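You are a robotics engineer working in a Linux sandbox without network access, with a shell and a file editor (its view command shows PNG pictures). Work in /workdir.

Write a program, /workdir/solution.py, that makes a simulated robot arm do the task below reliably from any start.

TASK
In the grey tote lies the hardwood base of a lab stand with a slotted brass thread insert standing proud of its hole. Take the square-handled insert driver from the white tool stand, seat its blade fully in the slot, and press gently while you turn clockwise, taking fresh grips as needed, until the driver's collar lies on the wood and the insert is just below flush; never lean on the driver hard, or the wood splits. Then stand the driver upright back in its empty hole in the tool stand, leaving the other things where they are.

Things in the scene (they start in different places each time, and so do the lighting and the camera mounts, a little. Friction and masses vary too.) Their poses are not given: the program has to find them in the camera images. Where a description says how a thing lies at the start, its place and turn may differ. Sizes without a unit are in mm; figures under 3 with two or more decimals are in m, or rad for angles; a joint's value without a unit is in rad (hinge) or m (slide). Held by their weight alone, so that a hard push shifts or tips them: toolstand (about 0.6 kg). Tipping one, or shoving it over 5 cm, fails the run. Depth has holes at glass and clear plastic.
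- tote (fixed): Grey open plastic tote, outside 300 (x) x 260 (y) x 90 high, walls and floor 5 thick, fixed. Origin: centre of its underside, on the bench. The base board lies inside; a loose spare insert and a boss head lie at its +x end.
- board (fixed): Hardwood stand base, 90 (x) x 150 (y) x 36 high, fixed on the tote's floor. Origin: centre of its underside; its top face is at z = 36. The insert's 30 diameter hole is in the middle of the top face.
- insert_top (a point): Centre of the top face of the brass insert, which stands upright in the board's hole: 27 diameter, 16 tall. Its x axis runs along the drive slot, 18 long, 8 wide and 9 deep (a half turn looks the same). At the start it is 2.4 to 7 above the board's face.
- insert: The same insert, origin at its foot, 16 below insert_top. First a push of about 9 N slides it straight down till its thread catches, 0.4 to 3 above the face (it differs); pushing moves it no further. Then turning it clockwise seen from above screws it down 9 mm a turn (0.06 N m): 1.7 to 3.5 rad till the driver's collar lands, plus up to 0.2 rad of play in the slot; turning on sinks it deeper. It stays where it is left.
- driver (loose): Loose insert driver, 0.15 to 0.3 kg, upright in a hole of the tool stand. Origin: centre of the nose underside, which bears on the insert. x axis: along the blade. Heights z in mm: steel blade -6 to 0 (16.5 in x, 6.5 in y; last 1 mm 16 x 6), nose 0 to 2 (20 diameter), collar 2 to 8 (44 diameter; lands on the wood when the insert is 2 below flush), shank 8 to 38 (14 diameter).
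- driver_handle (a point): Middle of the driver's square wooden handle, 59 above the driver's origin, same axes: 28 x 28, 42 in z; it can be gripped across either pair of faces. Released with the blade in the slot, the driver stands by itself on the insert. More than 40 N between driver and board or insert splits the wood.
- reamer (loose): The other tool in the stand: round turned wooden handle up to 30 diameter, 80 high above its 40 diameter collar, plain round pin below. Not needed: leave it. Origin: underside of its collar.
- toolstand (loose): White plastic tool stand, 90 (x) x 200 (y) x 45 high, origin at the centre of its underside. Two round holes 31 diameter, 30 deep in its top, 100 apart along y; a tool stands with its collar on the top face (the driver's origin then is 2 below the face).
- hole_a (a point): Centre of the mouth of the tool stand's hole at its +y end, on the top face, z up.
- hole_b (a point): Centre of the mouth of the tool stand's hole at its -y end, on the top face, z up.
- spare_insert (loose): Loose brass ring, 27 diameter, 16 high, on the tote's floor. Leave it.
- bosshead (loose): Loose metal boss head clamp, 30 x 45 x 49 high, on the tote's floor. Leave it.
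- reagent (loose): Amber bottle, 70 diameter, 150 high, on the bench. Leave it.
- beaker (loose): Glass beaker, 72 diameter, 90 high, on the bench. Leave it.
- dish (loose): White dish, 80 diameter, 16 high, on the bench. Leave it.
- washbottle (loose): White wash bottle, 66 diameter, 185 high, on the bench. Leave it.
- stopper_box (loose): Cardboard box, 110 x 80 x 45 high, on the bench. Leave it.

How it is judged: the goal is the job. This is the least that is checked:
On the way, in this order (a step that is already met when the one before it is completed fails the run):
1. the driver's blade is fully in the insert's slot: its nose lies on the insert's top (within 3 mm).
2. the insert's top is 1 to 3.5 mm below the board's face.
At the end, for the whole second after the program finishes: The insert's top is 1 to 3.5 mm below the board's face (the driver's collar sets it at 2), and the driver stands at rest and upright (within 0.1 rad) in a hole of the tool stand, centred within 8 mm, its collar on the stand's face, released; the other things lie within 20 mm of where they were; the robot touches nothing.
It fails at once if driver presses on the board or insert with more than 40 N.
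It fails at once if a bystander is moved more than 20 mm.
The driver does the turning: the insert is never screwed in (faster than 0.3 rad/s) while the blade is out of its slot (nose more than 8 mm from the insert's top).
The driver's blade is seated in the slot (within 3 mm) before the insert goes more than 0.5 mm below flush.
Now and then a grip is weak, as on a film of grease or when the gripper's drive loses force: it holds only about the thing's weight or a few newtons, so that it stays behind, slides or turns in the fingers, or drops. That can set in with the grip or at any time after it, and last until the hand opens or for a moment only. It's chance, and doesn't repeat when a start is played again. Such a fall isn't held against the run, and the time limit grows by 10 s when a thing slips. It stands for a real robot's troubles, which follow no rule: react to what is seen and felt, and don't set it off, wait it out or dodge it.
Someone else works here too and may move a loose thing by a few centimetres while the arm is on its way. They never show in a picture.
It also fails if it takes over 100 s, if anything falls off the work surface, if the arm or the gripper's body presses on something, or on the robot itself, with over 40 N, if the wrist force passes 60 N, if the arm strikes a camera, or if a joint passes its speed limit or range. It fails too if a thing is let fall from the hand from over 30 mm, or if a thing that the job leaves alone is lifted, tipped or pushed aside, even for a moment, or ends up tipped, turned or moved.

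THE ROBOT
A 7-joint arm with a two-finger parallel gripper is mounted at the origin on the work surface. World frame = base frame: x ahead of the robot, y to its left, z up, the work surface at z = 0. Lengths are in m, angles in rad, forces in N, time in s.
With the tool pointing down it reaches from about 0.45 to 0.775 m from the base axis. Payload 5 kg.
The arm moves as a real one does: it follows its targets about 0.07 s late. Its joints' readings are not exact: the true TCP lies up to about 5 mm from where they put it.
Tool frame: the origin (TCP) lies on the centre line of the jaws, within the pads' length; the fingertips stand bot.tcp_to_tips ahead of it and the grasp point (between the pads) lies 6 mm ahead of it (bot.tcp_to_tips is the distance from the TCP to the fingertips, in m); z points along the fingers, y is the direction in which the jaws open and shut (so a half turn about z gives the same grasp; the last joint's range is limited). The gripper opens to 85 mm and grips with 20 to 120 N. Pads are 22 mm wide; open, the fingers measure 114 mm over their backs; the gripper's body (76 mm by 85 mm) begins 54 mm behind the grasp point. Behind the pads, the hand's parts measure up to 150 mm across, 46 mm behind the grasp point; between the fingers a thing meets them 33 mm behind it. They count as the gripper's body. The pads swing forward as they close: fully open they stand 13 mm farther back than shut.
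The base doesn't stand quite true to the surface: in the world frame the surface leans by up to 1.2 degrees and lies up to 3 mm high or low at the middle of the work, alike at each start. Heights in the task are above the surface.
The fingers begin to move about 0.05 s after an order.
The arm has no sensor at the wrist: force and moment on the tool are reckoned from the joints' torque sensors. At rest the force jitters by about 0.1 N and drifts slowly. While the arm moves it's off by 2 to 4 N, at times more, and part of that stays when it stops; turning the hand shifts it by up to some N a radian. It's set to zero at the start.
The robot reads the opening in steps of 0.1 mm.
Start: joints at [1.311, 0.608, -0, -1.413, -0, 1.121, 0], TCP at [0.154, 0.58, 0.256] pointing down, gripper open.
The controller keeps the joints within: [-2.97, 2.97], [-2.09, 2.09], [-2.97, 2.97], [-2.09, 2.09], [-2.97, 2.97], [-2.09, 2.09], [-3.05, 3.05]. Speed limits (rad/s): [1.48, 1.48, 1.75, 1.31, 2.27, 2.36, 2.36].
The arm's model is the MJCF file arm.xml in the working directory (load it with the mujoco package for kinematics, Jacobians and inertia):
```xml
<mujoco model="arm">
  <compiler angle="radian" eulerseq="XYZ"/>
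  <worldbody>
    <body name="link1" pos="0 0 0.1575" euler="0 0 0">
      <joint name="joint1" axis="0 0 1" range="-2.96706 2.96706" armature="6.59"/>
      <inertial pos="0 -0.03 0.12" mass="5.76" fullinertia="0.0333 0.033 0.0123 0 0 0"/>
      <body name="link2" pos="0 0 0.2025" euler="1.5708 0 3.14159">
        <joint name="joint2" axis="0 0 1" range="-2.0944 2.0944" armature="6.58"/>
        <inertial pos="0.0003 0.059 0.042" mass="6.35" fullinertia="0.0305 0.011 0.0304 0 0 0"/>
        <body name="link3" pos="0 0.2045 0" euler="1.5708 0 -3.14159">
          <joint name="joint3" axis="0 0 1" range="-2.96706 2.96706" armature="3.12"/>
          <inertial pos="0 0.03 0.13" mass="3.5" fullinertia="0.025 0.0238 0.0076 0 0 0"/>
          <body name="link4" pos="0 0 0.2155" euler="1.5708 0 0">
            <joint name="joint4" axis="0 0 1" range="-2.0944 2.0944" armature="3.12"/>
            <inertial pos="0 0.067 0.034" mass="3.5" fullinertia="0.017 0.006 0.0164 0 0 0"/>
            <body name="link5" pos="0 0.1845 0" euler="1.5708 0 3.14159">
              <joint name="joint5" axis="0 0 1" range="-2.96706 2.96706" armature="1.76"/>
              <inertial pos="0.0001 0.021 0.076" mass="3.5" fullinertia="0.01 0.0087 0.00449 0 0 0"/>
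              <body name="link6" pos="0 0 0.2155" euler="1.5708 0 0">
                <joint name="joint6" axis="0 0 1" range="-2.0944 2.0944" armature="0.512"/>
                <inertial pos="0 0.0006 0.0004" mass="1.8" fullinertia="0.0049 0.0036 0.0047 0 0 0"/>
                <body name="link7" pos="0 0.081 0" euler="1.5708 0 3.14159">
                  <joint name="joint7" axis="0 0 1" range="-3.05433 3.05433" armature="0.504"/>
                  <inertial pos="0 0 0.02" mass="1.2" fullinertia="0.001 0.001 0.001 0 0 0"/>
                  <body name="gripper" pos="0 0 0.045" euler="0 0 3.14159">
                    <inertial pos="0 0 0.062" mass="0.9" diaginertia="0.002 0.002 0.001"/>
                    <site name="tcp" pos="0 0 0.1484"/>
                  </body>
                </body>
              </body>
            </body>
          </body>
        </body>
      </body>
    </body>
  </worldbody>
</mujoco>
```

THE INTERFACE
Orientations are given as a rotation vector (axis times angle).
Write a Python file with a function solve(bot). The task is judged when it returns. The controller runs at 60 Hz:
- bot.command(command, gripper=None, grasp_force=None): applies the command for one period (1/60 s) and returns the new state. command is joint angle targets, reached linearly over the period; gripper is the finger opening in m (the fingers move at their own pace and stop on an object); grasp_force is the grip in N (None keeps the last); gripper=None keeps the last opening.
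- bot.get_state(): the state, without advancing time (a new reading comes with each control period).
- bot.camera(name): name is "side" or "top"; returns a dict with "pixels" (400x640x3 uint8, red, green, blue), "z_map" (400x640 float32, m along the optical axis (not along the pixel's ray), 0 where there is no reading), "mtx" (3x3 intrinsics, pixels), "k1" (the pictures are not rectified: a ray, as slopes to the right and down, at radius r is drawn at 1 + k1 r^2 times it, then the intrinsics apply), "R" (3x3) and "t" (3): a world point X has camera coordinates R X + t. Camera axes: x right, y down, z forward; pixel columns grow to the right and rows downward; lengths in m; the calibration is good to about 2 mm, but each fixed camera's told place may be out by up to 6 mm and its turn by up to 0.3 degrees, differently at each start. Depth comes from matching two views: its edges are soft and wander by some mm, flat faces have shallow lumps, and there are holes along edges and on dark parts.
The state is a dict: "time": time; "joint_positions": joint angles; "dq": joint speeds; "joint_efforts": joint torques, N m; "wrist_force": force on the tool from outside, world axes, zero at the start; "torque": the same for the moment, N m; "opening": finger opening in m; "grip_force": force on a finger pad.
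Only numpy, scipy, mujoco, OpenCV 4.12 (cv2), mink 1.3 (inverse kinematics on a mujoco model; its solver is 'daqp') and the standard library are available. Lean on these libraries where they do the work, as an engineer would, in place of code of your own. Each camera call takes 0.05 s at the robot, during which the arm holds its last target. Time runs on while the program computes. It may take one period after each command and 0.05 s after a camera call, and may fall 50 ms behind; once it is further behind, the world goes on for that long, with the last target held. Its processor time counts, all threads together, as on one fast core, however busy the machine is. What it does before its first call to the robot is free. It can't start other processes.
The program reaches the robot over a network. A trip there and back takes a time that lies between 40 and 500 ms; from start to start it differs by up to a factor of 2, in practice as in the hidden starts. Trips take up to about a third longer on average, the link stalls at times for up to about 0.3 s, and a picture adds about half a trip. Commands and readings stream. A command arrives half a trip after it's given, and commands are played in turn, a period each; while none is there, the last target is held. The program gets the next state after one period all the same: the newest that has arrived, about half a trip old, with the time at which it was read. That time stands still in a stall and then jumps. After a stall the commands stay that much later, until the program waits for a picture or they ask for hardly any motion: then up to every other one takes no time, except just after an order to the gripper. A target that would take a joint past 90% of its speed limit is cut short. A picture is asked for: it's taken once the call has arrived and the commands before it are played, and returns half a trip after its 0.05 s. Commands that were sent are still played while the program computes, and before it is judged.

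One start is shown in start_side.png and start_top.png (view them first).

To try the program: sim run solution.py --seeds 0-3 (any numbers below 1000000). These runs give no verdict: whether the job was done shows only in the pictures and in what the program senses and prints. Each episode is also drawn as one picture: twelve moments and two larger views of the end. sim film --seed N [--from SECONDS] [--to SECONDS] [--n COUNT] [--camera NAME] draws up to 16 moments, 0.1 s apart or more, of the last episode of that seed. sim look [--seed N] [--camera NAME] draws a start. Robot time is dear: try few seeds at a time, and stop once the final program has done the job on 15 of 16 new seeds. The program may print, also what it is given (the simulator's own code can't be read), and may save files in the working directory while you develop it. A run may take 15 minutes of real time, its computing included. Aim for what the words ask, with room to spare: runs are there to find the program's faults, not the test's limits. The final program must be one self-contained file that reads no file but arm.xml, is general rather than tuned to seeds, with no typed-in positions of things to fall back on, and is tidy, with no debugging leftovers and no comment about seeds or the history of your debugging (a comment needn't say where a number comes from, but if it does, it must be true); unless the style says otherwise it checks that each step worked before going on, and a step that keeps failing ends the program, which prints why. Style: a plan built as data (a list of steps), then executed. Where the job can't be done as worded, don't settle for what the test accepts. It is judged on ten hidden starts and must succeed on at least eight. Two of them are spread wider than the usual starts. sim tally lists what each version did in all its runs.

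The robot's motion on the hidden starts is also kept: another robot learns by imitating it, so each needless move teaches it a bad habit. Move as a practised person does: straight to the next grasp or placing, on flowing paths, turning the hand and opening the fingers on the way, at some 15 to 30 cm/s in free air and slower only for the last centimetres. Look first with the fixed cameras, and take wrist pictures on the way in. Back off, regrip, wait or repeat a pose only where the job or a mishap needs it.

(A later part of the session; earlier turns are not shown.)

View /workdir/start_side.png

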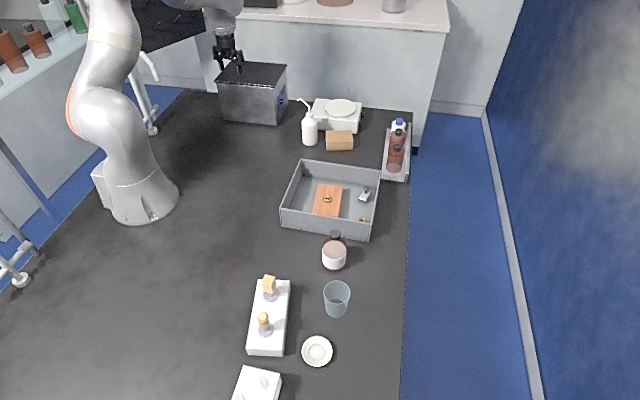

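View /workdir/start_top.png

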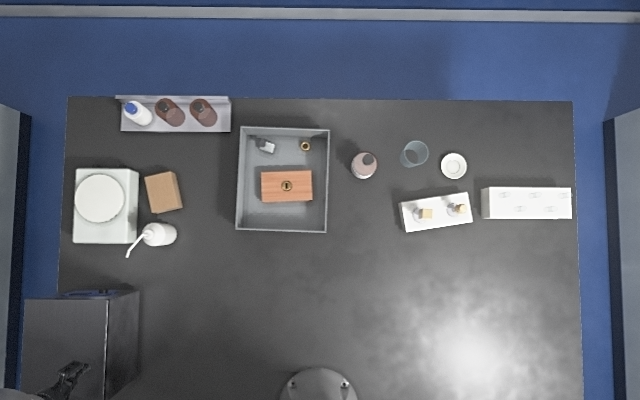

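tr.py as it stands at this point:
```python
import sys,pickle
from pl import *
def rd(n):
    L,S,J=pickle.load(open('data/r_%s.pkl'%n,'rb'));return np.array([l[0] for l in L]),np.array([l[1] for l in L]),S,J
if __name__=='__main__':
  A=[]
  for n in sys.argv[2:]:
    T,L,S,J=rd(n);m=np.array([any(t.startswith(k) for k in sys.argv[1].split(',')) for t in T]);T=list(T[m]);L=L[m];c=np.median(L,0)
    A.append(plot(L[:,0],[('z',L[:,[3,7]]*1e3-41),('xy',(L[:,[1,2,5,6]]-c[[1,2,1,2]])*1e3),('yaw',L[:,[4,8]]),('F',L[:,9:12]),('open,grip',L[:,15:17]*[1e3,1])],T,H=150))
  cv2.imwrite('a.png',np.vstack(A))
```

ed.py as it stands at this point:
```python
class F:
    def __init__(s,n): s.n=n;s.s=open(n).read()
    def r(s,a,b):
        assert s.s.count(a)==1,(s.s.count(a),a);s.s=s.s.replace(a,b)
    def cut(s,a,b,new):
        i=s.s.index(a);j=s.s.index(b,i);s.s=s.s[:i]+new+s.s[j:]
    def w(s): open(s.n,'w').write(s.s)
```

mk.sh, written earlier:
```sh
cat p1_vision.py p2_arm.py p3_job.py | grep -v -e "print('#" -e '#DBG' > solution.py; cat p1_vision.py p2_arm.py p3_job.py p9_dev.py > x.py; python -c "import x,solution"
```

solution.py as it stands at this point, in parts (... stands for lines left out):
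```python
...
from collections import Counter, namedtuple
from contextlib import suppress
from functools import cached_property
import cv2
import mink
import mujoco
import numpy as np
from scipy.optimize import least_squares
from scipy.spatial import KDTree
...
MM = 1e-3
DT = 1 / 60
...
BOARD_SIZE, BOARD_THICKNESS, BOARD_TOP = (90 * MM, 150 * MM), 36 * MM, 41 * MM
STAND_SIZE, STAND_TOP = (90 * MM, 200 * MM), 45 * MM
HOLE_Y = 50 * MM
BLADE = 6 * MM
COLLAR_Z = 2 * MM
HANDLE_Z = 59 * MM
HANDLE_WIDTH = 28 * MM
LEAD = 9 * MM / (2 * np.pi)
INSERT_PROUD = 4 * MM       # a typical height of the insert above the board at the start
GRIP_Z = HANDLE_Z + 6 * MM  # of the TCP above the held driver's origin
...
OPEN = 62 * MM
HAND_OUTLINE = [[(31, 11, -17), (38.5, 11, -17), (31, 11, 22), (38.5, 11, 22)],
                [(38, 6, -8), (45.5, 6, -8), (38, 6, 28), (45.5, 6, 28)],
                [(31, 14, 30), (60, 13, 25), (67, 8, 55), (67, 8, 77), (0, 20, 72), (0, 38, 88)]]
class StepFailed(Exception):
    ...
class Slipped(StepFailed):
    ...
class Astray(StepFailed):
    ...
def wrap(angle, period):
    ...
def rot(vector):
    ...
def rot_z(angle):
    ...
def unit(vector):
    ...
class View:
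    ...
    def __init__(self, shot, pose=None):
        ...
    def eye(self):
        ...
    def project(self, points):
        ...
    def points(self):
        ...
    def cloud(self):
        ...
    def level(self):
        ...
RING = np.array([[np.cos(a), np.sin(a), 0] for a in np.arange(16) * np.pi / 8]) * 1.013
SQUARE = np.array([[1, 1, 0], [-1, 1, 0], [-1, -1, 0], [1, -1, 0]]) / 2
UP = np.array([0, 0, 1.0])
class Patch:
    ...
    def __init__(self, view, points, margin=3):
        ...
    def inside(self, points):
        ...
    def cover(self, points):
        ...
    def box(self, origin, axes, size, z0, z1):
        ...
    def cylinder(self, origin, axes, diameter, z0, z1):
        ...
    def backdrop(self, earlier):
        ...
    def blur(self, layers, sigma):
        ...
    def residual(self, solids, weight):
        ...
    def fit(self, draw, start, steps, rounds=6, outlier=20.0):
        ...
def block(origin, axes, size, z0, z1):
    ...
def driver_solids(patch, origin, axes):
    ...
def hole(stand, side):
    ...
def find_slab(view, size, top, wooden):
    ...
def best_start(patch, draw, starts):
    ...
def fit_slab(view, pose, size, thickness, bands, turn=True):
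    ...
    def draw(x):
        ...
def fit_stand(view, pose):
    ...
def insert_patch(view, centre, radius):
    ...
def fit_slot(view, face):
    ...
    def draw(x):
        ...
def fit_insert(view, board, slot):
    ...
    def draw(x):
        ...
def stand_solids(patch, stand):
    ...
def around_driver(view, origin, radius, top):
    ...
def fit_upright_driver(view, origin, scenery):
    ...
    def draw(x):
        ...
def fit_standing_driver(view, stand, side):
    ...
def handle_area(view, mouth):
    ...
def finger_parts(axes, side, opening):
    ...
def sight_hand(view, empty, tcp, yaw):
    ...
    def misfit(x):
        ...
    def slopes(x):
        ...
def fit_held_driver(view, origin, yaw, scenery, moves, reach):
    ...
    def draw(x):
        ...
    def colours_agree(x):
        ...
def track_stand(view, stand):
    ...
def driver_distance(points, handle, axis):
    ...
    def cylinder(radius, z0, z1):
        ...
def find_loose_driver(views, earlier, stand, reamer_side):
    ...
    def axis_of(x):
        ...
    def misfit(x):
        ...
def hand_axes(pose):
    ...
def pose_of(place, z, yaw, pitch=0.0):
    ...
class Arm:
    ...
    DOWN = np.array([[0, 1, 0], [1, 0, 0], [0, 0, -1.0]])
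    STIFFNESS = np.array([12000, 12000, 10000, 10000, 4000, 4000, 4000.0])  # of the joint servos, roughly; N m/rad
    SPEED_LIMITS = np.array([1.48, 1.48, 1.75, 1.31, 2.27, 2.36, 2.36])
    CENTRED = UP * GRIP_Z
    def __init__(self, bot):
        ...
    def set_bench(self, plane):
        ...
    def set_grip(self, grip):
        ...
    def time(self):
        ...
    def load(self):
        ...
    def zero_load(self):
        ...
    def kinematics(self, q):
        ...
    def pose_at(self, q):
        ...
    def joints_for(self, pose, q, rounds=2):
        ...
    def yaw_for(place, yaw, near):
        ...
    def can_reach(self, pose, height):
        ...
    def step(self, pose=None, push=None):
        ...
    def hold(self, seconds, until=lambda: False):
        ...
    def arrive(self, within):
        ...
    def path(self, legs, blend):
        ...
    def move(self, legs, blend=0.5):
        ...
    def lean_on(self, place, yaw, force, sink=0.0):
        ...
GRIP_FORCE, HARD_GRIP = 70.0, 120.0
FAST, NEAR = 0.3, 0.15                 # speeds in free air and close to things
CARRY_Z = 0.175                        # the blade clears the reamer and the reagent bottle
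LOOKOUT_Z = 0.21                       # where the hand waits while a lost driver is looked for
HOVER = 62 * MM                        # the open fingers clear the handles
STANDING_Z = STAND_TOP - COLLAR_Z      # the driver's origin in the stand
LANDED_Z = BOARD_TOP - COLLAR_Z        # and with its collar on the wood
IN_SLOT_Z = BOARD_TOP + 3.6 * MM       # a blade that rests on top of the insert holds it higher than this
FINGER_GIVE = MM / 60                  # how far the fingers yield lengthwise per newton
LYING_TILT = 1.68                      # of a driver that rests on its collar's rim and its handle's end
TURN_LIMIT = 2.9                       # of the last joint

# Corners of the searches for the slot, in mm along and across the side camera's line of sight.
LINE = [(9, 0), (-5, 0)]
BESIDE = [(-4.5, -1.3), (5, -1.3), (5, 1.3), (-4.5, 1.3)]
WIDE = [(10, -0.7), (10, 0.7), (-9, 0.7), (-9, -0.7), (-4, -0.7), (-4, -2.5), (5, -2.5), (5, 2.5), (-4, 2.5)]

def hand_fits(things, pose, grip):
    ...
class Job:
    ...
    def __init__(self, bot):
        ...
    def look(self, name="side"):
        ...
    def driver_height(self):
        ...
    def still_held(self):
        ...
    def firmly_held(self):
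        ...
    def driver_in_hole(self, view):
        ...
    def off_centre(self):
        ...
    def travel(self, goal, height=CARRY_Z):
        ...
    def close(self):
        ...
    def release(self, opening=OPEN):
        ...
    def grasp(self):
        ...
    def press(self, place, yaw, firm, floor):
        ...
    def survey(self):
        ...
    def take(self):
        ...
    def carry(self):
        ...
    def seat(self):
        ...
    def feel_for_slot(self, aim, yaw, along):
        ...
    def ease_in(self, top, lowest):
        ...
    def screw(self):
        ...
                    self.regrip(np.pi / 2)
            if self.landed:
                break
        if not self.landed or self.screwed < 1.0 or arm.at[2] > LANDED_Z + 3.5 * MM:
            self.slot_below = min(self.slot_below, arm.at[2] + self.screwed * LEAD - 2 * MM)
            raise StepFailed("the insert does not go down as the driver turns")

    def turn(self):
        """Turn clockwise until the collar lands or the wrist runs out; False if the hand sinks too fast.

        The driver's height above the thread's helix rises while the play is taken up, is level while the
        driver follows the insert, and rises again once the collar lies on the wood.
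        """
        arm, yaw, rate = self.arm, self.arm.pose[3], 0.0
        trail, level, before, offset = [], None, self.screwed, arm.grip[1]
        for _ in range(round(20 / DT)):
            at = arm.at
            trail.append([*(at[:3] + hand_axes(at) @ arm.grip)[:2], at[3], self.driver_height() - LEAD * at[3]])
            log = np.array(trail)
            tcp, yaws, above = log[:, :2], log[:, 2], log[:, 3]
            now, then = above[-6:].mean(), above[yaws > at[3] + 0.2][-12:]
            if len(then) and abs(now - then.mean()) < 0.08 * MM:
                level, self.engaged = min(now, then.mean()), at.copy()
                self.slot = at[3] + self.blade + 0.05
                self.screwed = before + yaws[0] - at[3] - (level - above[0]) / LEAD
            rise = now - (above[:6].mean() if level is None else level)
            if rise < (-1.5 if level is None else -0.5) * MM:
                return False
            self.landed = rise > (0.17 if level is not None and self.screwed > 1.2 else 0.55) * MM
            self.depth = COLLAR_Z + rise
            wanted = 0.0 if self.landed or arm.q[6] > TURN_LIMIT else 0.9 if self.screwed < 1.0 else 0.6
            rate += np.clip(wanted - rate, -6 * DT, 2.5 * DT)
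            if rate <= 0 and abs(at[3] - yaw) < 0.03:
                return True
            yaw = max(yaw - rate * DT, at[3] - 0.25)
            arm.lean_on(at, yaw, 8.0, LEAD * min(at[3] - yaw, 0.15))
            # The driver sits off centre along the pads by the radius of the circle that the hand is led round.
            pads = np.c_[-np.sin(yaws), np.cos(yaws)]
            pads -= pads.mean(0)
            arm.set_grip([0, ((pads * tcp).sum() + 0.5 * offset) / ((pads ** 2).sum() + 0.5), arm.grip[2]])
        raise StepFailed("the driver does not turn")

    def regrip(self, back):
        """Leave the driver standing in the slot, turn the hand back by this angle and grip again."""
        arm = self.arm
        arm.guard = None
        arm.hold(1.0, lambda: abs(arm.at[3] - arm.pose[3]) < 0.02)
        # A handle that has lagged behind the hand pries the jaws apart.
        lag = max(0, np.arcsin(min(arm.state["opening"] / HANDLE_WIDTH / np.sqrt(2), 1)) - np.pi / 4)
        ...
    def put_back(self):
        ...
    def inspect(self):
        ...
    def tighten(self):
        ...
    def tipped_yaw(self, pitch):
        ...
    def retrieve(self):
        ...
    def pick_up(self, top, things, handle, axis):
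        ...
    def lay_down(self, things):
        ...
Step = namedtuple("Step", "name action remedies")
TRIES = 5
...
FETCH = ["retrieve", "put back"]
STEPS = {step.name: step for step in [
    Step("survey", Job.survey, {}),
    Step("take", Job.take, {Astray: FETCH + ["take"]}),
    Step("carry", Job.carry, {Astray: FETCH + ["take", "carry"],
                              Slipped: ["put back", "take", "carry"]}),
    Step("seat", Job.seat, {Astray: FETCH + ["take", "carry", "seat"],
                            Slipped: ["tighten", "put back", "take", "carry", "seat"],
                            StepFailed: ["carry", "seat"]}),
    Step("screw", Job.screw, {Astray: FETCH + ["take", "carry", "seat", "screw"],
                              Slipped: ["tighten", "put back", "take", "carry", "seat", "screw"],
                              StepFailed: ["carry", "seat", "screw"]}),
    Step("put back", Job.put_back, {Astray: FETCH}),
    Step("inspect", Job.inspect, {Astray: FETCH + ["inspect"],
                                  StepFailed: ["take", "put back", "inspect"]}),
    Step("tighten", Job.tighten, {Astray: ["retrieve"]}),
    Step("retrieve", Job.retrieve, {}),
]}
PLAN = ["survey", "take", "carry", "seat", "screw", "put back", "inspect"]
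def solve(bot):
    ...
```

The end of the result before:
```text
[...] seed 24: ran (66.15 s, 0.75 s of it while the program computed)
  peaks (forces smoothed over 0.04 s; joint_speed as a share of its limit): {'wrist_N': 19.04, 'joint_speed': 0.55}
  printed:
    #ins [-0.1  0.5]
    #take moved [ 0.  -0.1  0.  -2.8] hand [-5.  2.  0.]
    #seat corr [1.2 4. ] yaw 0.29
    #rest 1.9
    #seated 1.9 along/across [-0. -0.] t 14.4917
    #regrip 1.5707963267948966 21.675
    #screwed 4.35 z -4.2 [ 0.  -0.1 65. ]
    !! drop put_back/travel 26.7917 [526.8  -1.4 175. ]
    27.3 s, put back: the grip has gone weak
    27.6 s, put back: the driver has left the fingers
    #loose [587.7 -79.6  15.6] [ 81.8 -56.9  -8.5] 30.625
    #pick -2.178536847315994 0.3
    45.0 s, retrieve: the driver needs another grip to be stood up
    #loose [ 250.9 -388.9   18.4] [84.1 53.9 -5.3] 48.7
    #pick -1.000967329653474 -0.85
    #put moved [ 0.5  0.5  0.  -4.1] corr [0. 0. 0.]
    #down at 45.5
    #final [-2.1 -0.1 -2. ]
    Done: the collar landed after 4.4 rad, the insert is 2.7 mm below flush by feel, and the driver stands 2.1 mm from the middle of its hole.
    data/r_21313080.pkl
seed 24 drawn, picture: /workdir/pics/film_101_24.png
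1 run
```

```bash
cd /workdir; cat > v21.py <<'E'
from tr import *
A=[]
for n in sys.argv[1:]:
    T,L,S,J=rd(n);m=np.array([t[:4] in('seat','scre') for t in T])&(L[:,7]<.047);l=L[m]
    A.append(plot(l[:,0],[('z',l[:,7]*1e3-41),('above',np.clip((l[:,7]+l[:,11]/6e4-.009/6.2832*(l[:,8]-l[0,8]))*1e3-41,-9,3.5)),('yaw',l[:,8]),('F',l[:,9:12]),('grip',l[:,16]),('open',np.clip(l[:,15]*1e3,0,29))],list(T[m]),H=130))
cv2.imwrite('a.png',np.vstack(A))
E
python v21.py 21313080 19898093
```

View /workdir/a.png

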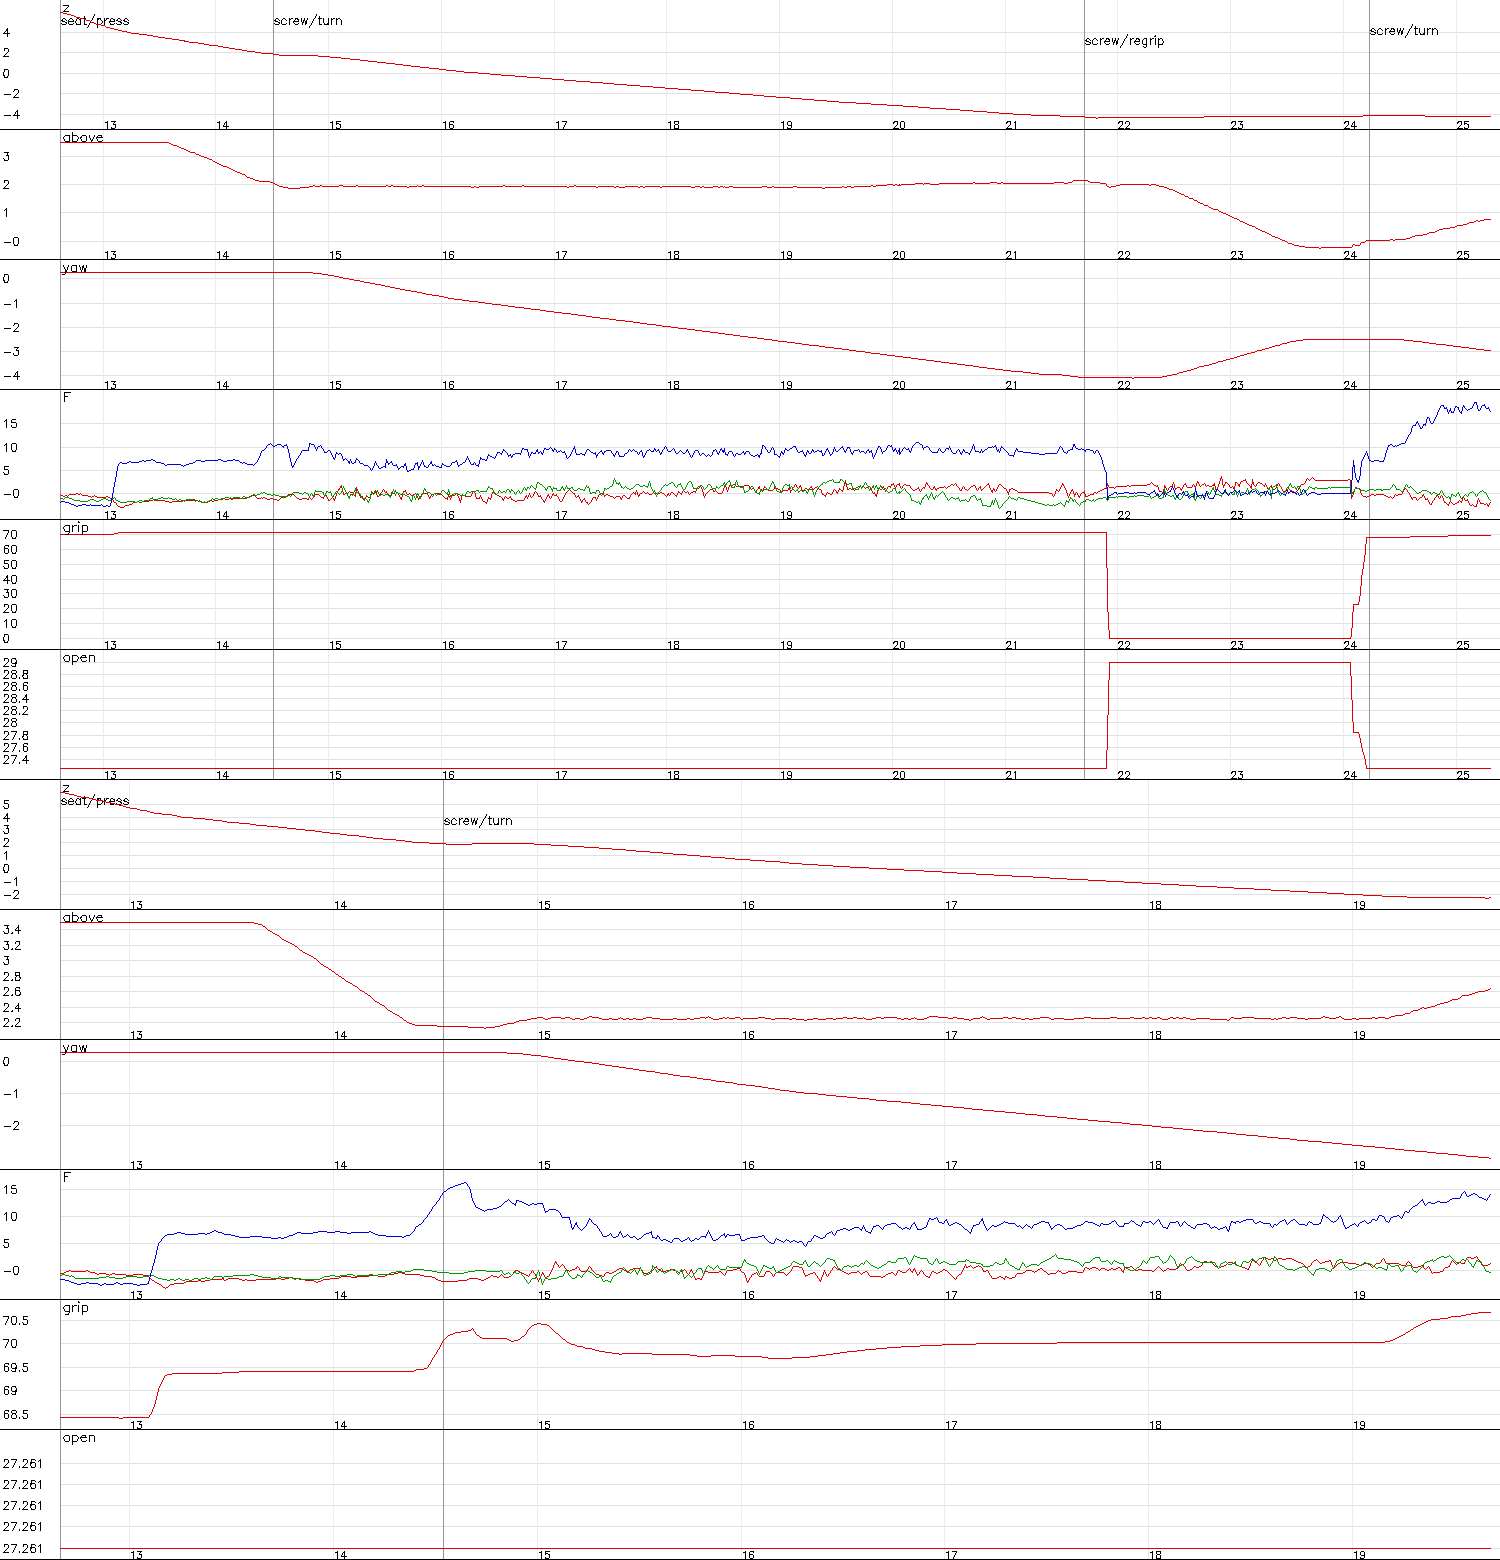

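```bash
cd /workdir; export OMP_NUM_THREADS=1 OPENBLAS_NUM_THREADS=1; cp solution.py old.py; python - <<'E'
from ed import F
j=F('p3_job.py')
j.cut("    def turn(self)","            rate += np.clip",'''    def turn(self):
        """Turn clockwise until the collar lands or the wrist runs out; False if the hand sinks from the start.

        The driver's height above the thread's helix rises while the play is taken up, is level while the
        driver follows the insert, and rises again once the collar lies on the wood. The pressure eases as
        the insert goes in, so that a handle which slides in the fingers cannot hide that rise for long.
        """
        arm, yaw, rate = self.arm, self.arm.pose[3], 0.0
        trail, before, offset = [], self.screwed, arm.grip[1]
        level = first_level = None
        for _ in range(round(20 / DT)):
            at = arm.at
            trail.append([*(at[:3] + hand_axes(at) @ arm.grip)[:2], at[3], self.driver_height() - LEAD * at[3]])
            log = np.array(trail)
            tcp, yaws, above = log[:, :2], log[:, 2], log[:, 3]
            now, then = above[-6:].mean(), above[yaws > at[3] + 0.2][-12:]
            if len(then) and abs(now - then.mean()) < 0.08 * MM:
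                if level is None:
                    level = first_level = now
                drift = (0.5 if yaws[0] - at[3] < 0.6 else 0.05) * MM * (self.engaged[3] - at[3])
                level, self.engaged = min(max(now, then.mean()), level + drift), at.copy()
                self.slot = at[3] + self.blade + 0.05
                self.screwed = before + yaws[0] - at[3] - (first_level - above[0]) / LEAD
            rise, due = now - (above[:6].mean() if level is None else level), self.screwed > 1.2
            if level is None:
                if rise < -1.5 * MM:
                    return False
                enough, wanted = (0.42 * MM, 0.4) if due else (0.55 * MM, 0.9)
            else:
                if now < first_level - 0.35 * MM:
                    raise Slipped("the driver slides in the fingers")
                enough, wanted = (0.17 * MM, 0.6) if due else (0.55 * MM, 0.9)
            self.landed = rise > enough or self.screwed > LONGEST_TURN
            self.depth = COLLAR_Z + rise
            if self.landed or arm.q[6] > TURN_LIMIT:
                wanted = 0.0
''')
j.r("arm.lean_on(at, yaw, 8.0, LEAD","arm.lean_on(at, yaw, max(13 - 3 * self.screwed, 2.5), LEAD")
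j.r("TURN_LIMIT =","LONGEST_TURN = 3.7                     # by then the collar has landed, felt or not\nTURN_LIMIT =")
j.w()
E
sh mk.sh; cat > mock.py <<'E'
import numpy as np,old,solution,itertools
from multiprocessing import Pool
def run(a):
    name,catch,lim,onset,delay=a;m={'old':old,'new':solution}[name];rng=np.random.default_rng(1)
    class B:
        def get_state(s): return {'joint_positions':[.3,.8,0,-1.5,0,.85,-1.8]}
    k=m.Arm(B());q0=k.joints_for(m.pose_of([.57,.18],.041+catch-.0002,.5),k.q,9)[0]
    class Bot:
        q=q0.copy();t=0;slip=0;ang=0;op=.0273;grease=True;n=0;H=[]
        def get_state(s): return dict(joint_positions=q0,wrist_force=np.array([0,0,12.]),time=0,opening=.0273,grip_force=70)
        def command(s,q,g=None,f=None):
            s.t+=1/60;s.q=s.q+(q-s.q)*.21;p=k.pose_at(s.q);lv=k.kinematics(s.q)[2];c=lv**2@(1/k.STIFFNESS)
            if g is not None: s.op=max(g,.0273)
            held=s.op<.028
            if held: s.ang+=getattr(s,'y',p[3])-p[3]
            s.y=p[3];s.ins=min(getattr(s,'ins',9),catch-max(0,s.ang-.1)*m.LEAD);z=.041+max(s.ins,-.002)
            if not held:
                s.slip=z-p[2];s.grease&=s.ang<onset
            F=max(0,(z-s.slip-p[2]+2.2*c)/(c+1/5e4))
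            if s.grease and s.ang>=onset and F>lim: s.slip+=(F-lim)*(c+1/5e4);F=lim
            s.n=.8*s.n+rng.normal()*.5
            s.H=s.H+[dict(joint_positions=s.q+lv*(F-2.2)/k.STIFFNESS,wrist_force=np.array([0,0,F+s.n]),time=s.t,opening=s.op,grip_force=70*held)]
            return s.H[max(-delay,-len(s.H))]
    b=Bot();j=m.Job(b);j.arm.push=12.;r=0
    try: j.screw()
    except m.StepFailed: r=1
    return -b.ins*1e3,r
if __name__=='__main__':
  for n in('old','new'):
    C=list(itertools.product([n],[.0005,.0017,.0029],[3,5,6,7,8,9,10,11,12,13,15,99],[.3,1.2,1.7,2.4,3.1],[6,10]))
    R=np.array(Pool(4).map(run,C));d=R[:,0];bad=((d>3.5)|((d<1)&(R[:,1]==0)))
    print(n,len(C),'bad',bad.sum(),'resets',R[:,1].sum(),'late resets',((d>2)&(R[:,1]>0)).sum(),'max %.2f'%d.max(),'firm',d[[c[2]==99 for c in C]].round(2)[[0,1,10,11,20,21]])
  print([(c[1:],round(x,1)) for c,x,b in zip(C,d,bad) if b])
E
python mock.py
```

```text
old 360 bad 61 resets 132.0 late resets 33 max 6.91 firm [2.35 2.42 2.37 2.44 2.37 2.44]
new 360 bad 1 resets 0.0 late resets 0 max 3.74 firm [2.37 2.45 2.37 2.45 2.37 2.44]
[((0.0005, 9, 1.7, 10), np.float64(3.7))]
```

```bash
cd /workdir; export OMP_NUM_THREADS=1 OPENBLAS_NUM_THREADS=1; sim run x.py --seeds 22,24 | grep -e ran -e peaks -e screwed -e Done -e data -e ' s, ' -e regrip | tee out.txt; python v21.py $(grep -oP 'r_\K\d+' out.txt); awk 'length>120' solution.py; python - <<'E'
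import ast,re
s=open('solution.py').read();t=ast.parse(s)
N={n.name for n in ast.walk(t) if isinstance(n,(ast.FunctionDef,ast.ClassDef,ast.alias))}|{n.id for n in ast.walk(t) if isinstance(n,ast.Name) and isinstance(n.ctx,ast.Store)}
print([n for n in N if len(re.findall(r'\b'+n+r'\b',s))<2])
E
sed -n '1,300p' solution.py | grep -n '#'
```

View /workdir/a.png

```text
seed 22: ran (26.39 s, 0.21 s of it while the program computed)
  peaks (forces smoothed over 0.04 s; joint_speed as a share of its limit): {'wrist_N': 18.46, 'joint_speed': 0.58}
    #screwed 1.53 z -3.2 [ 0.  -1.2 65. ]
    Done: the collar landed after 1.5 rad, the insert is 2.5 mm below flush by feel, and the driver stands 1.2 mm from the middle of its hole.
    data/r_21932819.pkl
seed 24: ran (27.47 s, 0.26 s of it while the program computed)
  peaks (forces smoothed over 0.04 s; joint_speed as a share of its limit): {'wrist_N': 16.6, 'joint_speed': 0.53}
    #screwed 3.02 z -2.3 [ 0.   1.3 65. ]
    Done: the collar landed after 3.0 rad, the insert is 2.3 mm below flush by feel, and the driver stands 0.5 mm from the middle of its hole.
    data/r_21934452.pkl
['numpy']
22:# Sizes of the things; the tops are heights above the bench.
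32:INSERT_PROUD = 4 * MM       # a typical height of the insert above the board at the start
33:GRIP_Z = HANDLE_Z + 6 * MM  # of the TCP above the held driver's origin
35:# The opening for a grasp, and corners of the pad, finger and knuckles at that opening, in mm from the TCP:
36:# along the jaws, along the pads and up; mirrored in the first two.
71:# ---------------------------------------------------------------- pictures
189:        # The camera sharpens brightness and blurs colour.
```

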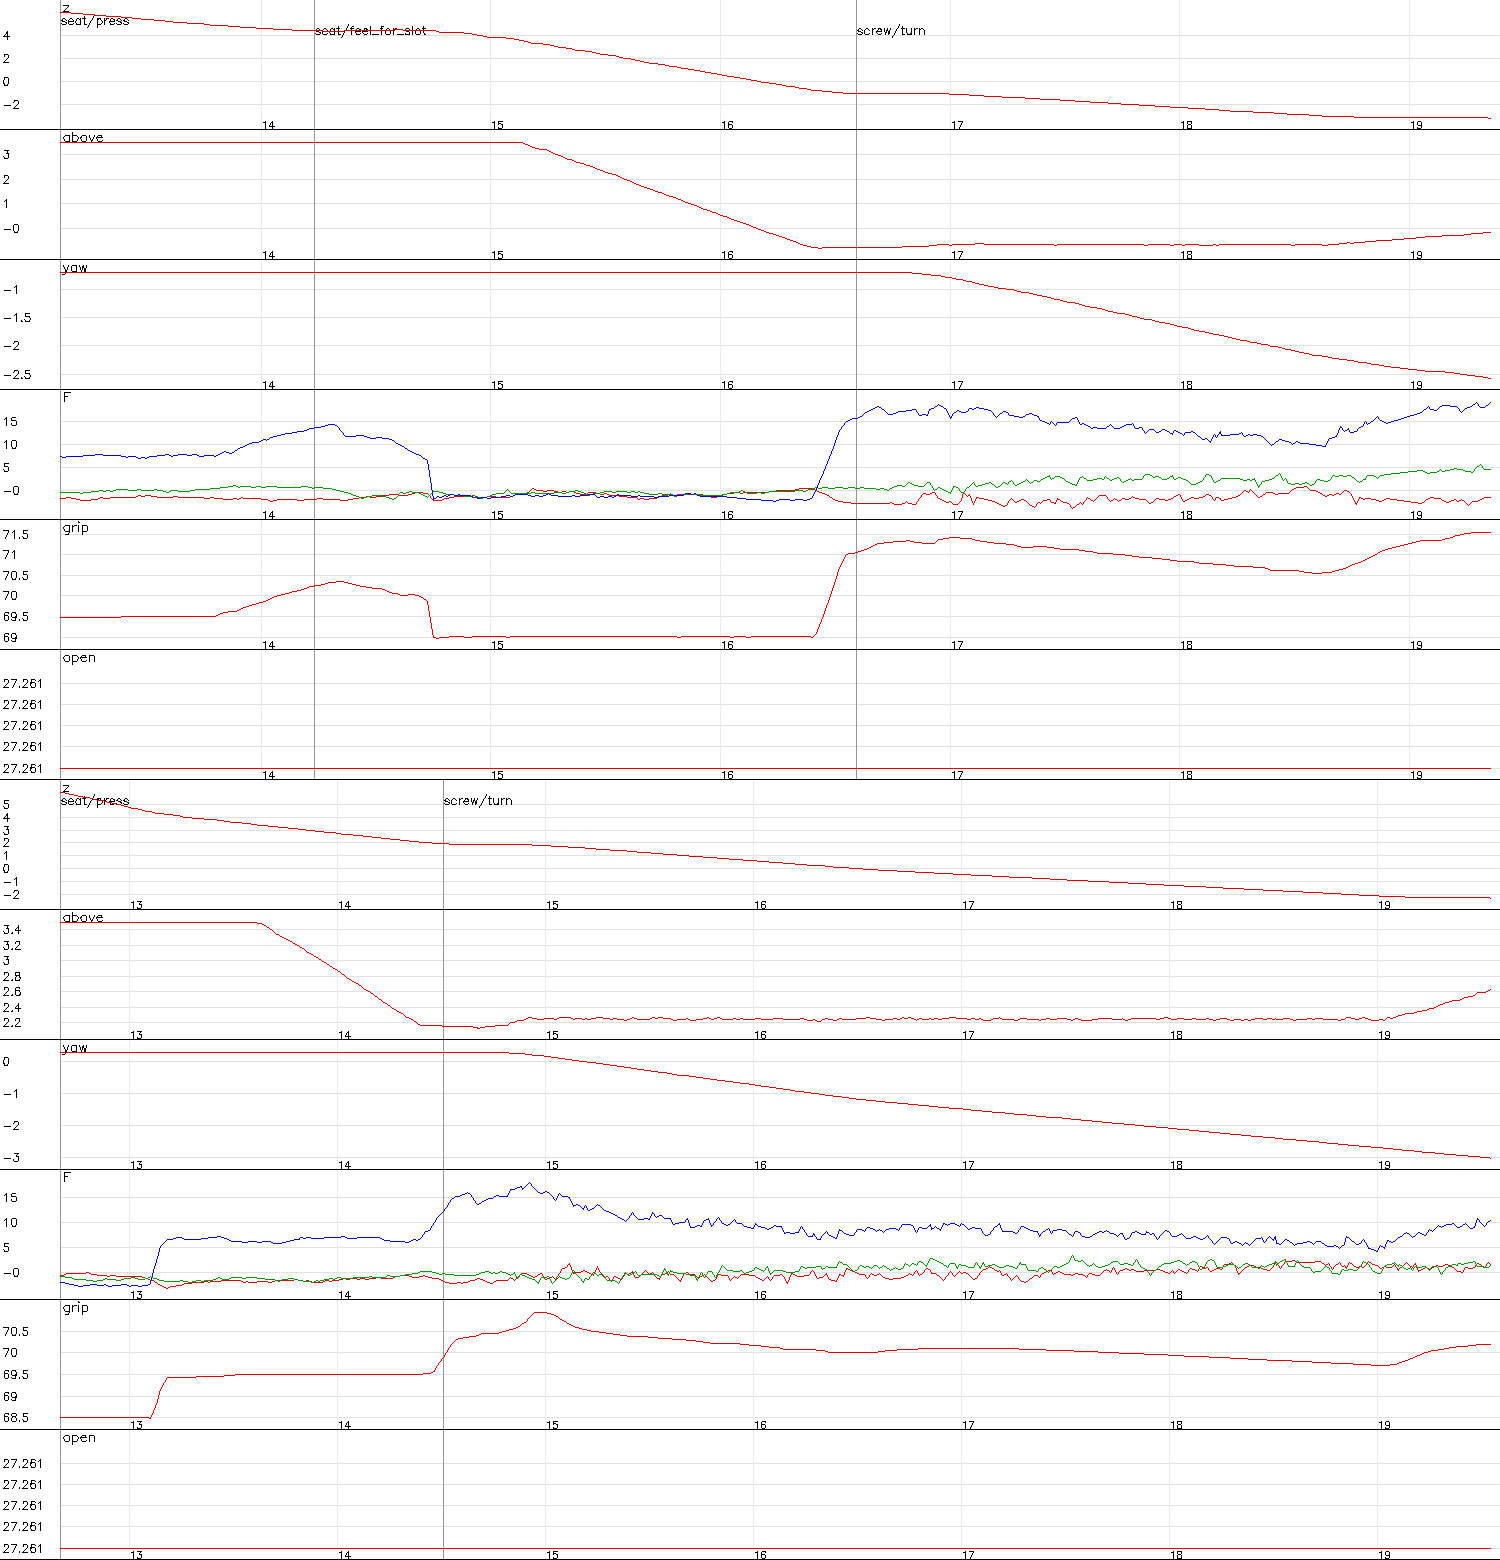

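```bash
cd /workdir; sim run solution.py --seeds 400-415 | grep -v -e printed: | sed 's/peaks (forces.*limit)//; s/Done: the collar landed after//; s/below flush by feel, and the driver stands/,/'; python - <<'E'
import cv2,glob,numpy as np
I=[cv2.imread(glob.glob('pics/film_*_%d.png'%s)[0]) for s in range(400,416)]
I=[np.hstack([cv2.resize(i[40:225,70:230],(260,300)),cv2.resize(i[755:1125,740:1060],(260,300))]) for i in I]
cv2.imwrite('a.png',np.vstack([np.hstack(I[k:k+4]) for k in range(0,16,4)]))
E
sim tally | tail -8
```

View /workdir/a.png

```text
seed 400: ran (44.1 s, 0.47 s of it while the program computed)
  : {'wrist_N': 16.79, 'joint_speed': 0.62}
    7.3 s, carry: the grip has gone weak
    14.1 s, take: the fingers get no firm grip
     2.7 rad, the insert is 2.3 mm , 0.8 mm from the middle of its hole.
seed 401: ran (28.17 s, 0.24 s of it while the program computed)
  : {'wrist_N': 18.07, 'joint_speed': 0.6}
     3.3 rad, the insert is 2.4 mm , 1.3 mm from the middle of its hole.
seed 402: ran (31.83 s, 0.28 s of it while the program computed)
  : {'wrist_N': 17.37, 'joint_speed': 0.51}
     3.0 rad, the insert is 2.4 mm , 3.0 mm from the middle of its hole.
seed 403: ran (26.29 s, 0.26 s of it while the program computed)
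  : {'wrist_N': 18.59, 'joint_speed': 0.55}
     2.4 rad, the insert is 2.4 mm , 2.6 mm from the middle of its hole.
seed 404: ran (31.59 s, 0.23 s of it while the program computed)
  : {'wrist_N': 16.82, 'joint_speed': 0.54}
     2.6 rad, the insert is 2.4 mm , 1.1 mm from the middle of its hole.
seed 405: ran (32.02 s, 0.33 s of it while the program computed)
  : {'wrist_N': 17.57, 'joint_speed': 0.59}
     2.9 rad, the insert is 2.3 mm , 0.6 mm from the middle of its hole.
seed 406: ran (25.48 s, 0.2 s of it while the program computed)
  : {'wrist_N': 18.63, 'joint_speed': 0.51}
     2.6 rad, the insert is 2.4 mm , 1.7 mm from the middle of its hole.
seed 407: ran (34.09 s, 0.24 s of it while the program computed)
  : {'wrist_N': 16.04, 'joint_speed': 0.59}
     2.1 rad, the insert is 2.3 mm , 0.9 mm from the middle of its hole.
seed 408: ran (24.48 s, 0.23 s of it while the program computed)
  : {'wrist_N': 20.39, 'joint_speed': 0.55}
     1.6 rad, the insert is 2.3 mm , 0.7 mm from the middle of its hole.
seed 409: ran (35.46 s, 0.31 s of it while the program computed)
  : {'wrist_N': 16.96, 'joint_speed': 0.52}
    7.3 s, carry: the grip has gone weak
     2.2 rad, the insert is 2.4 mm , 0.5 mm from the middle of its hole.
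seed 410: ran (27.43 s, 0.24 s of it while the program computed)
  : {'wrist_N': 16.71, 'joint_speed': 0.57}
     1.9 rad, the insert is 2.4 mm , 1.0 mm from the middle of its hole.
seed 411: ran (27.63 s, 0.33 s of it while the program computed)
  : {'wrist_N': 20.37, 'joint_speed': 0.6}
     2.0 rad, the insert is 2.4 mm , 1.0 mm from the middle of its hole.
seed 412: ran (26.77 s, 0.25 s of it while the program computed)
  : {'wrist_N': 19.07, 'joint_speed': 0.53}
     2.7 rad, the insert is 2.4 mm , 0.1 mm from the middle of its hole.
seed 413: ran (26.73 s, 0.24 s of it while the program computed)
  : {'wrist_N': 18.82, 'joint_speed': 0.52}
     2.8 rad, the insert is 2.4 mm , 3.9 mm from the middle of its hole.
seed 414: ran (27.96 s, 0.24 s of it while the program computed)
  : {'wrist_N': 17.72, 'joint_speed': 0.58}
     3.1 rad, the insert is 2.5 mm , 0.6 mm from the middle of its hole.
seed 415: ran (26.35 s, 0.28 s of it while the program computed)
  : {'wrist_N': 17.56, 'joint_speed': 0.54}
     2.4 rad, the insert is 2.3 mm , 1.6 mm from the middle of its hole.
seed 400 drawn, picture: /workdir/pics/film_119_400.png
seed 401 drawn, picture: /workdir/pics/film_119_401.png
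seed 402 drawn, picture: /workdir/pics/film_119_402.png
seed 403 drawn, picture: /workdir/pics/film_119_403.png
seed 404 drawn, picture: /workdir/pics/film_119_404.png
seed 405 drawn, picture: /workdir/pics/film_119_405.png
seed 406 drawn, picture: /workdir/pics/film_119_406.png
seed 407 drawn, picture: /workdir/pics/film_119_407.png
seed 408 drawn, picture: /workdir/pics/film_119_408.png
seed 409 drawn, picture: /workdir/pics/film_119_409.png
seed 410 drawn, picture: /workdir/pics/film_119_410.png
seed 411 drawn, picture: /workdir/pics/film_119_411.png
seed 412 drawn, picture: /workdir/pics/film_119_412.png
seed 413 drawn, picture: /workdir/pics/film_119_413.png
seed 414 drawn, picture: /workdir/pics/film_119_414.png
seed 415 drawn, picture: /workdir/pics/film_119_415.png
16 run
version 19, t_h.py: 1 runs, on seeds 21; peak wrist force 18 N, highest fall 0 mm, largest shift of a thing to be left alone 0 mm
version 20, t_i.py: 1 runs, on seeds 24; peak wrist force 17 N, highest fall 0 mm, largest shift of a thing to be left alone 0 mm
version 21, t_j.py: 1 runs, on seeds 26; peak wrist force 16 N, highest fall 0 mm, largest shift of a thing to be left alone 0 mm
version 22, solution.py: 16 runs, on seeds 200-215; peak wrist force 25 N, highest fall 0 mm, largest shift of a thing to be left alone 0 mm
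version 23, solution.py: 19 runs, on seeds 202,210,214,300-315; peak wrist force 20 N, highest fall 0 mm, largest shift of a thing to be left alone 0 mm
version 24, t_k.py: 1 runs, on seeds 24; peak wrist force 19 N, highest fall 135 mm, largest shift of a thing to be left alone 1 mm
version 25, x.py: 2 runs, on seeds 22,24; peak wrist force 18 N, highest fall 0 mm, largest shift of a thing to be left alone 0 mm
version 26, solution.py as it stands: 16 runs, on seeds 400-415; peak wrist force 20 N, highest fall 0 mm, largest shift of a thing to be left alone 0 mm
```

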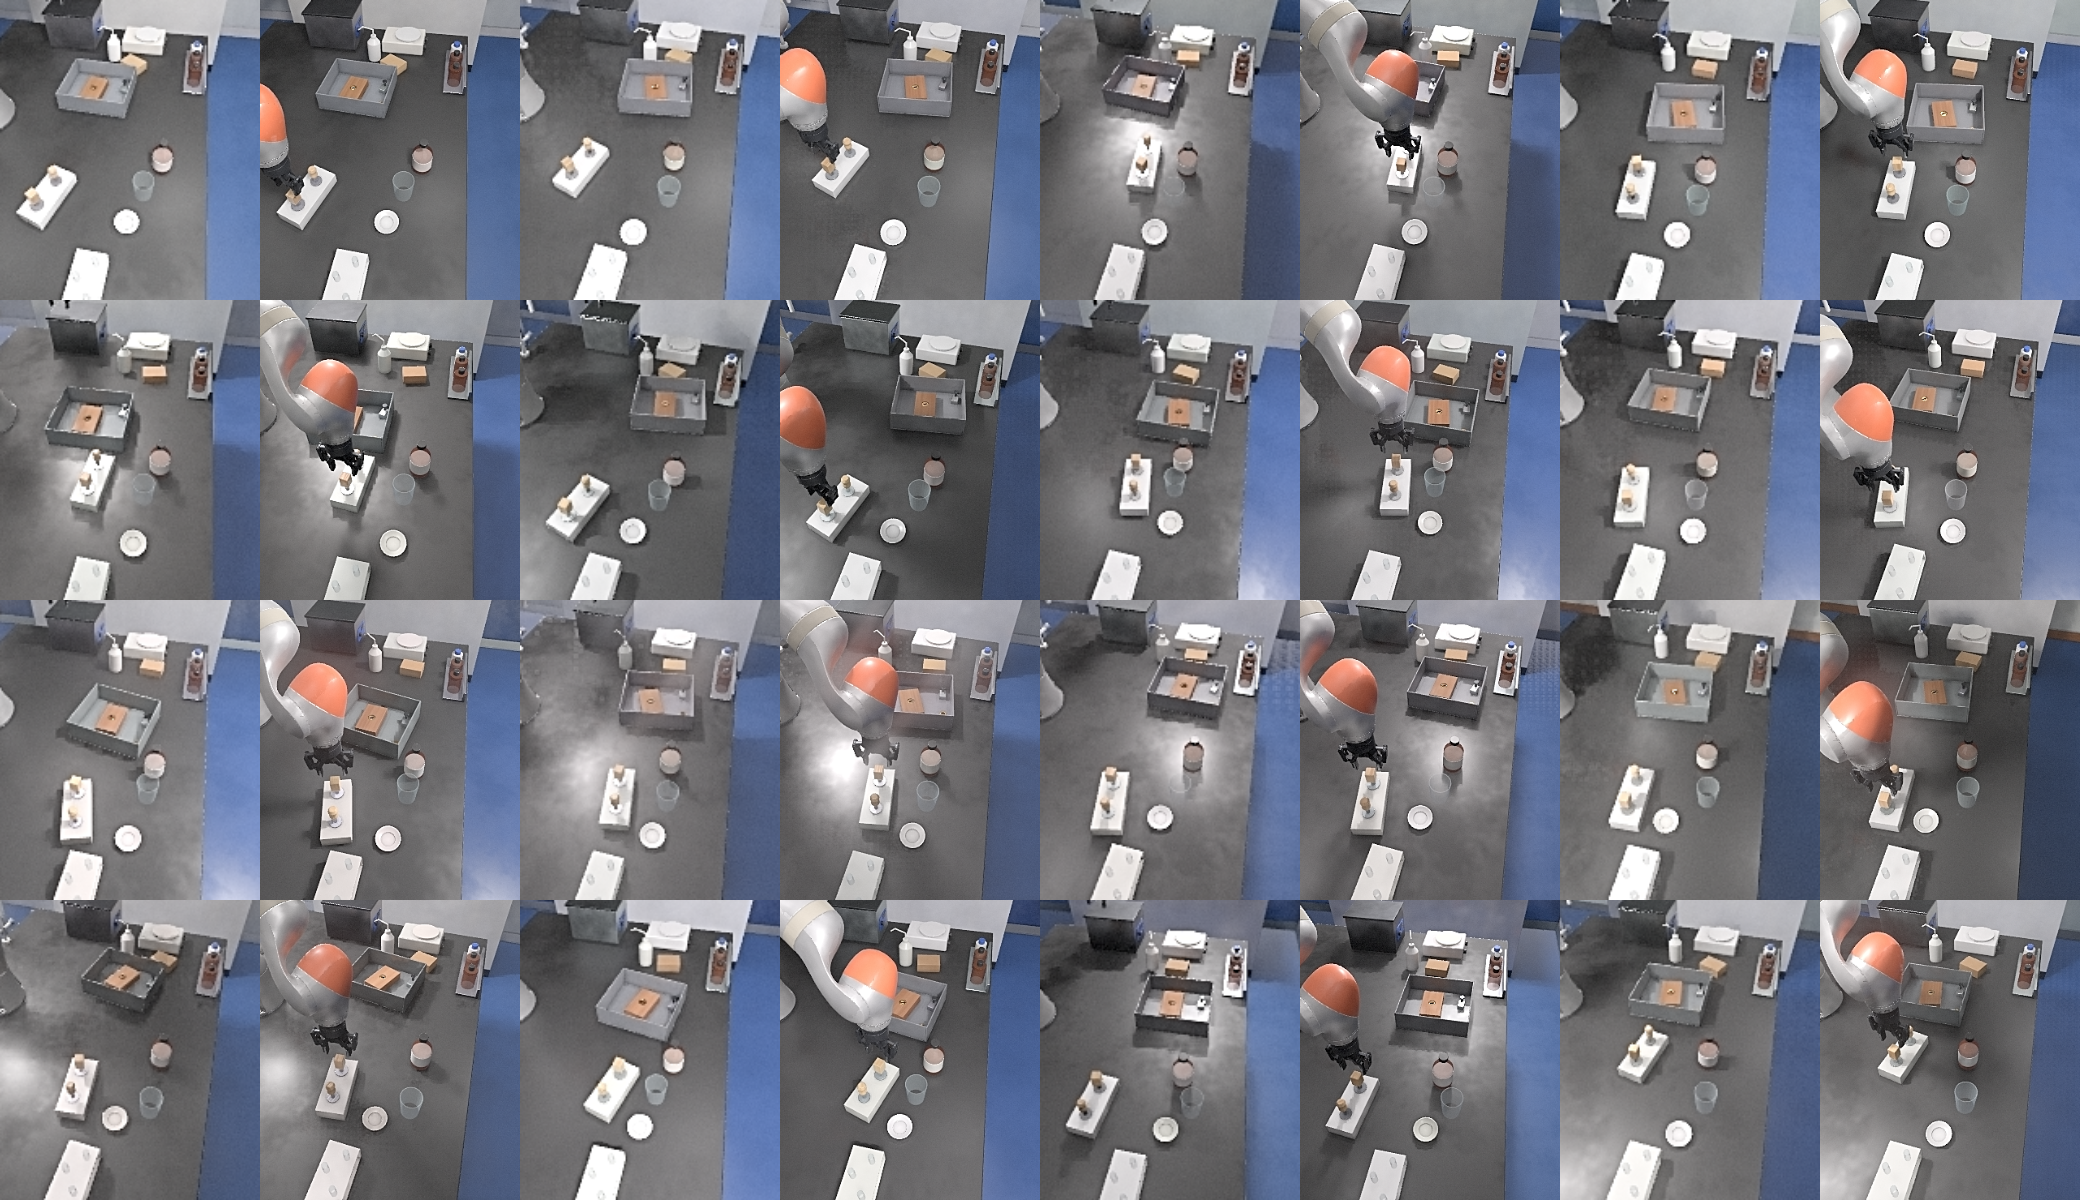

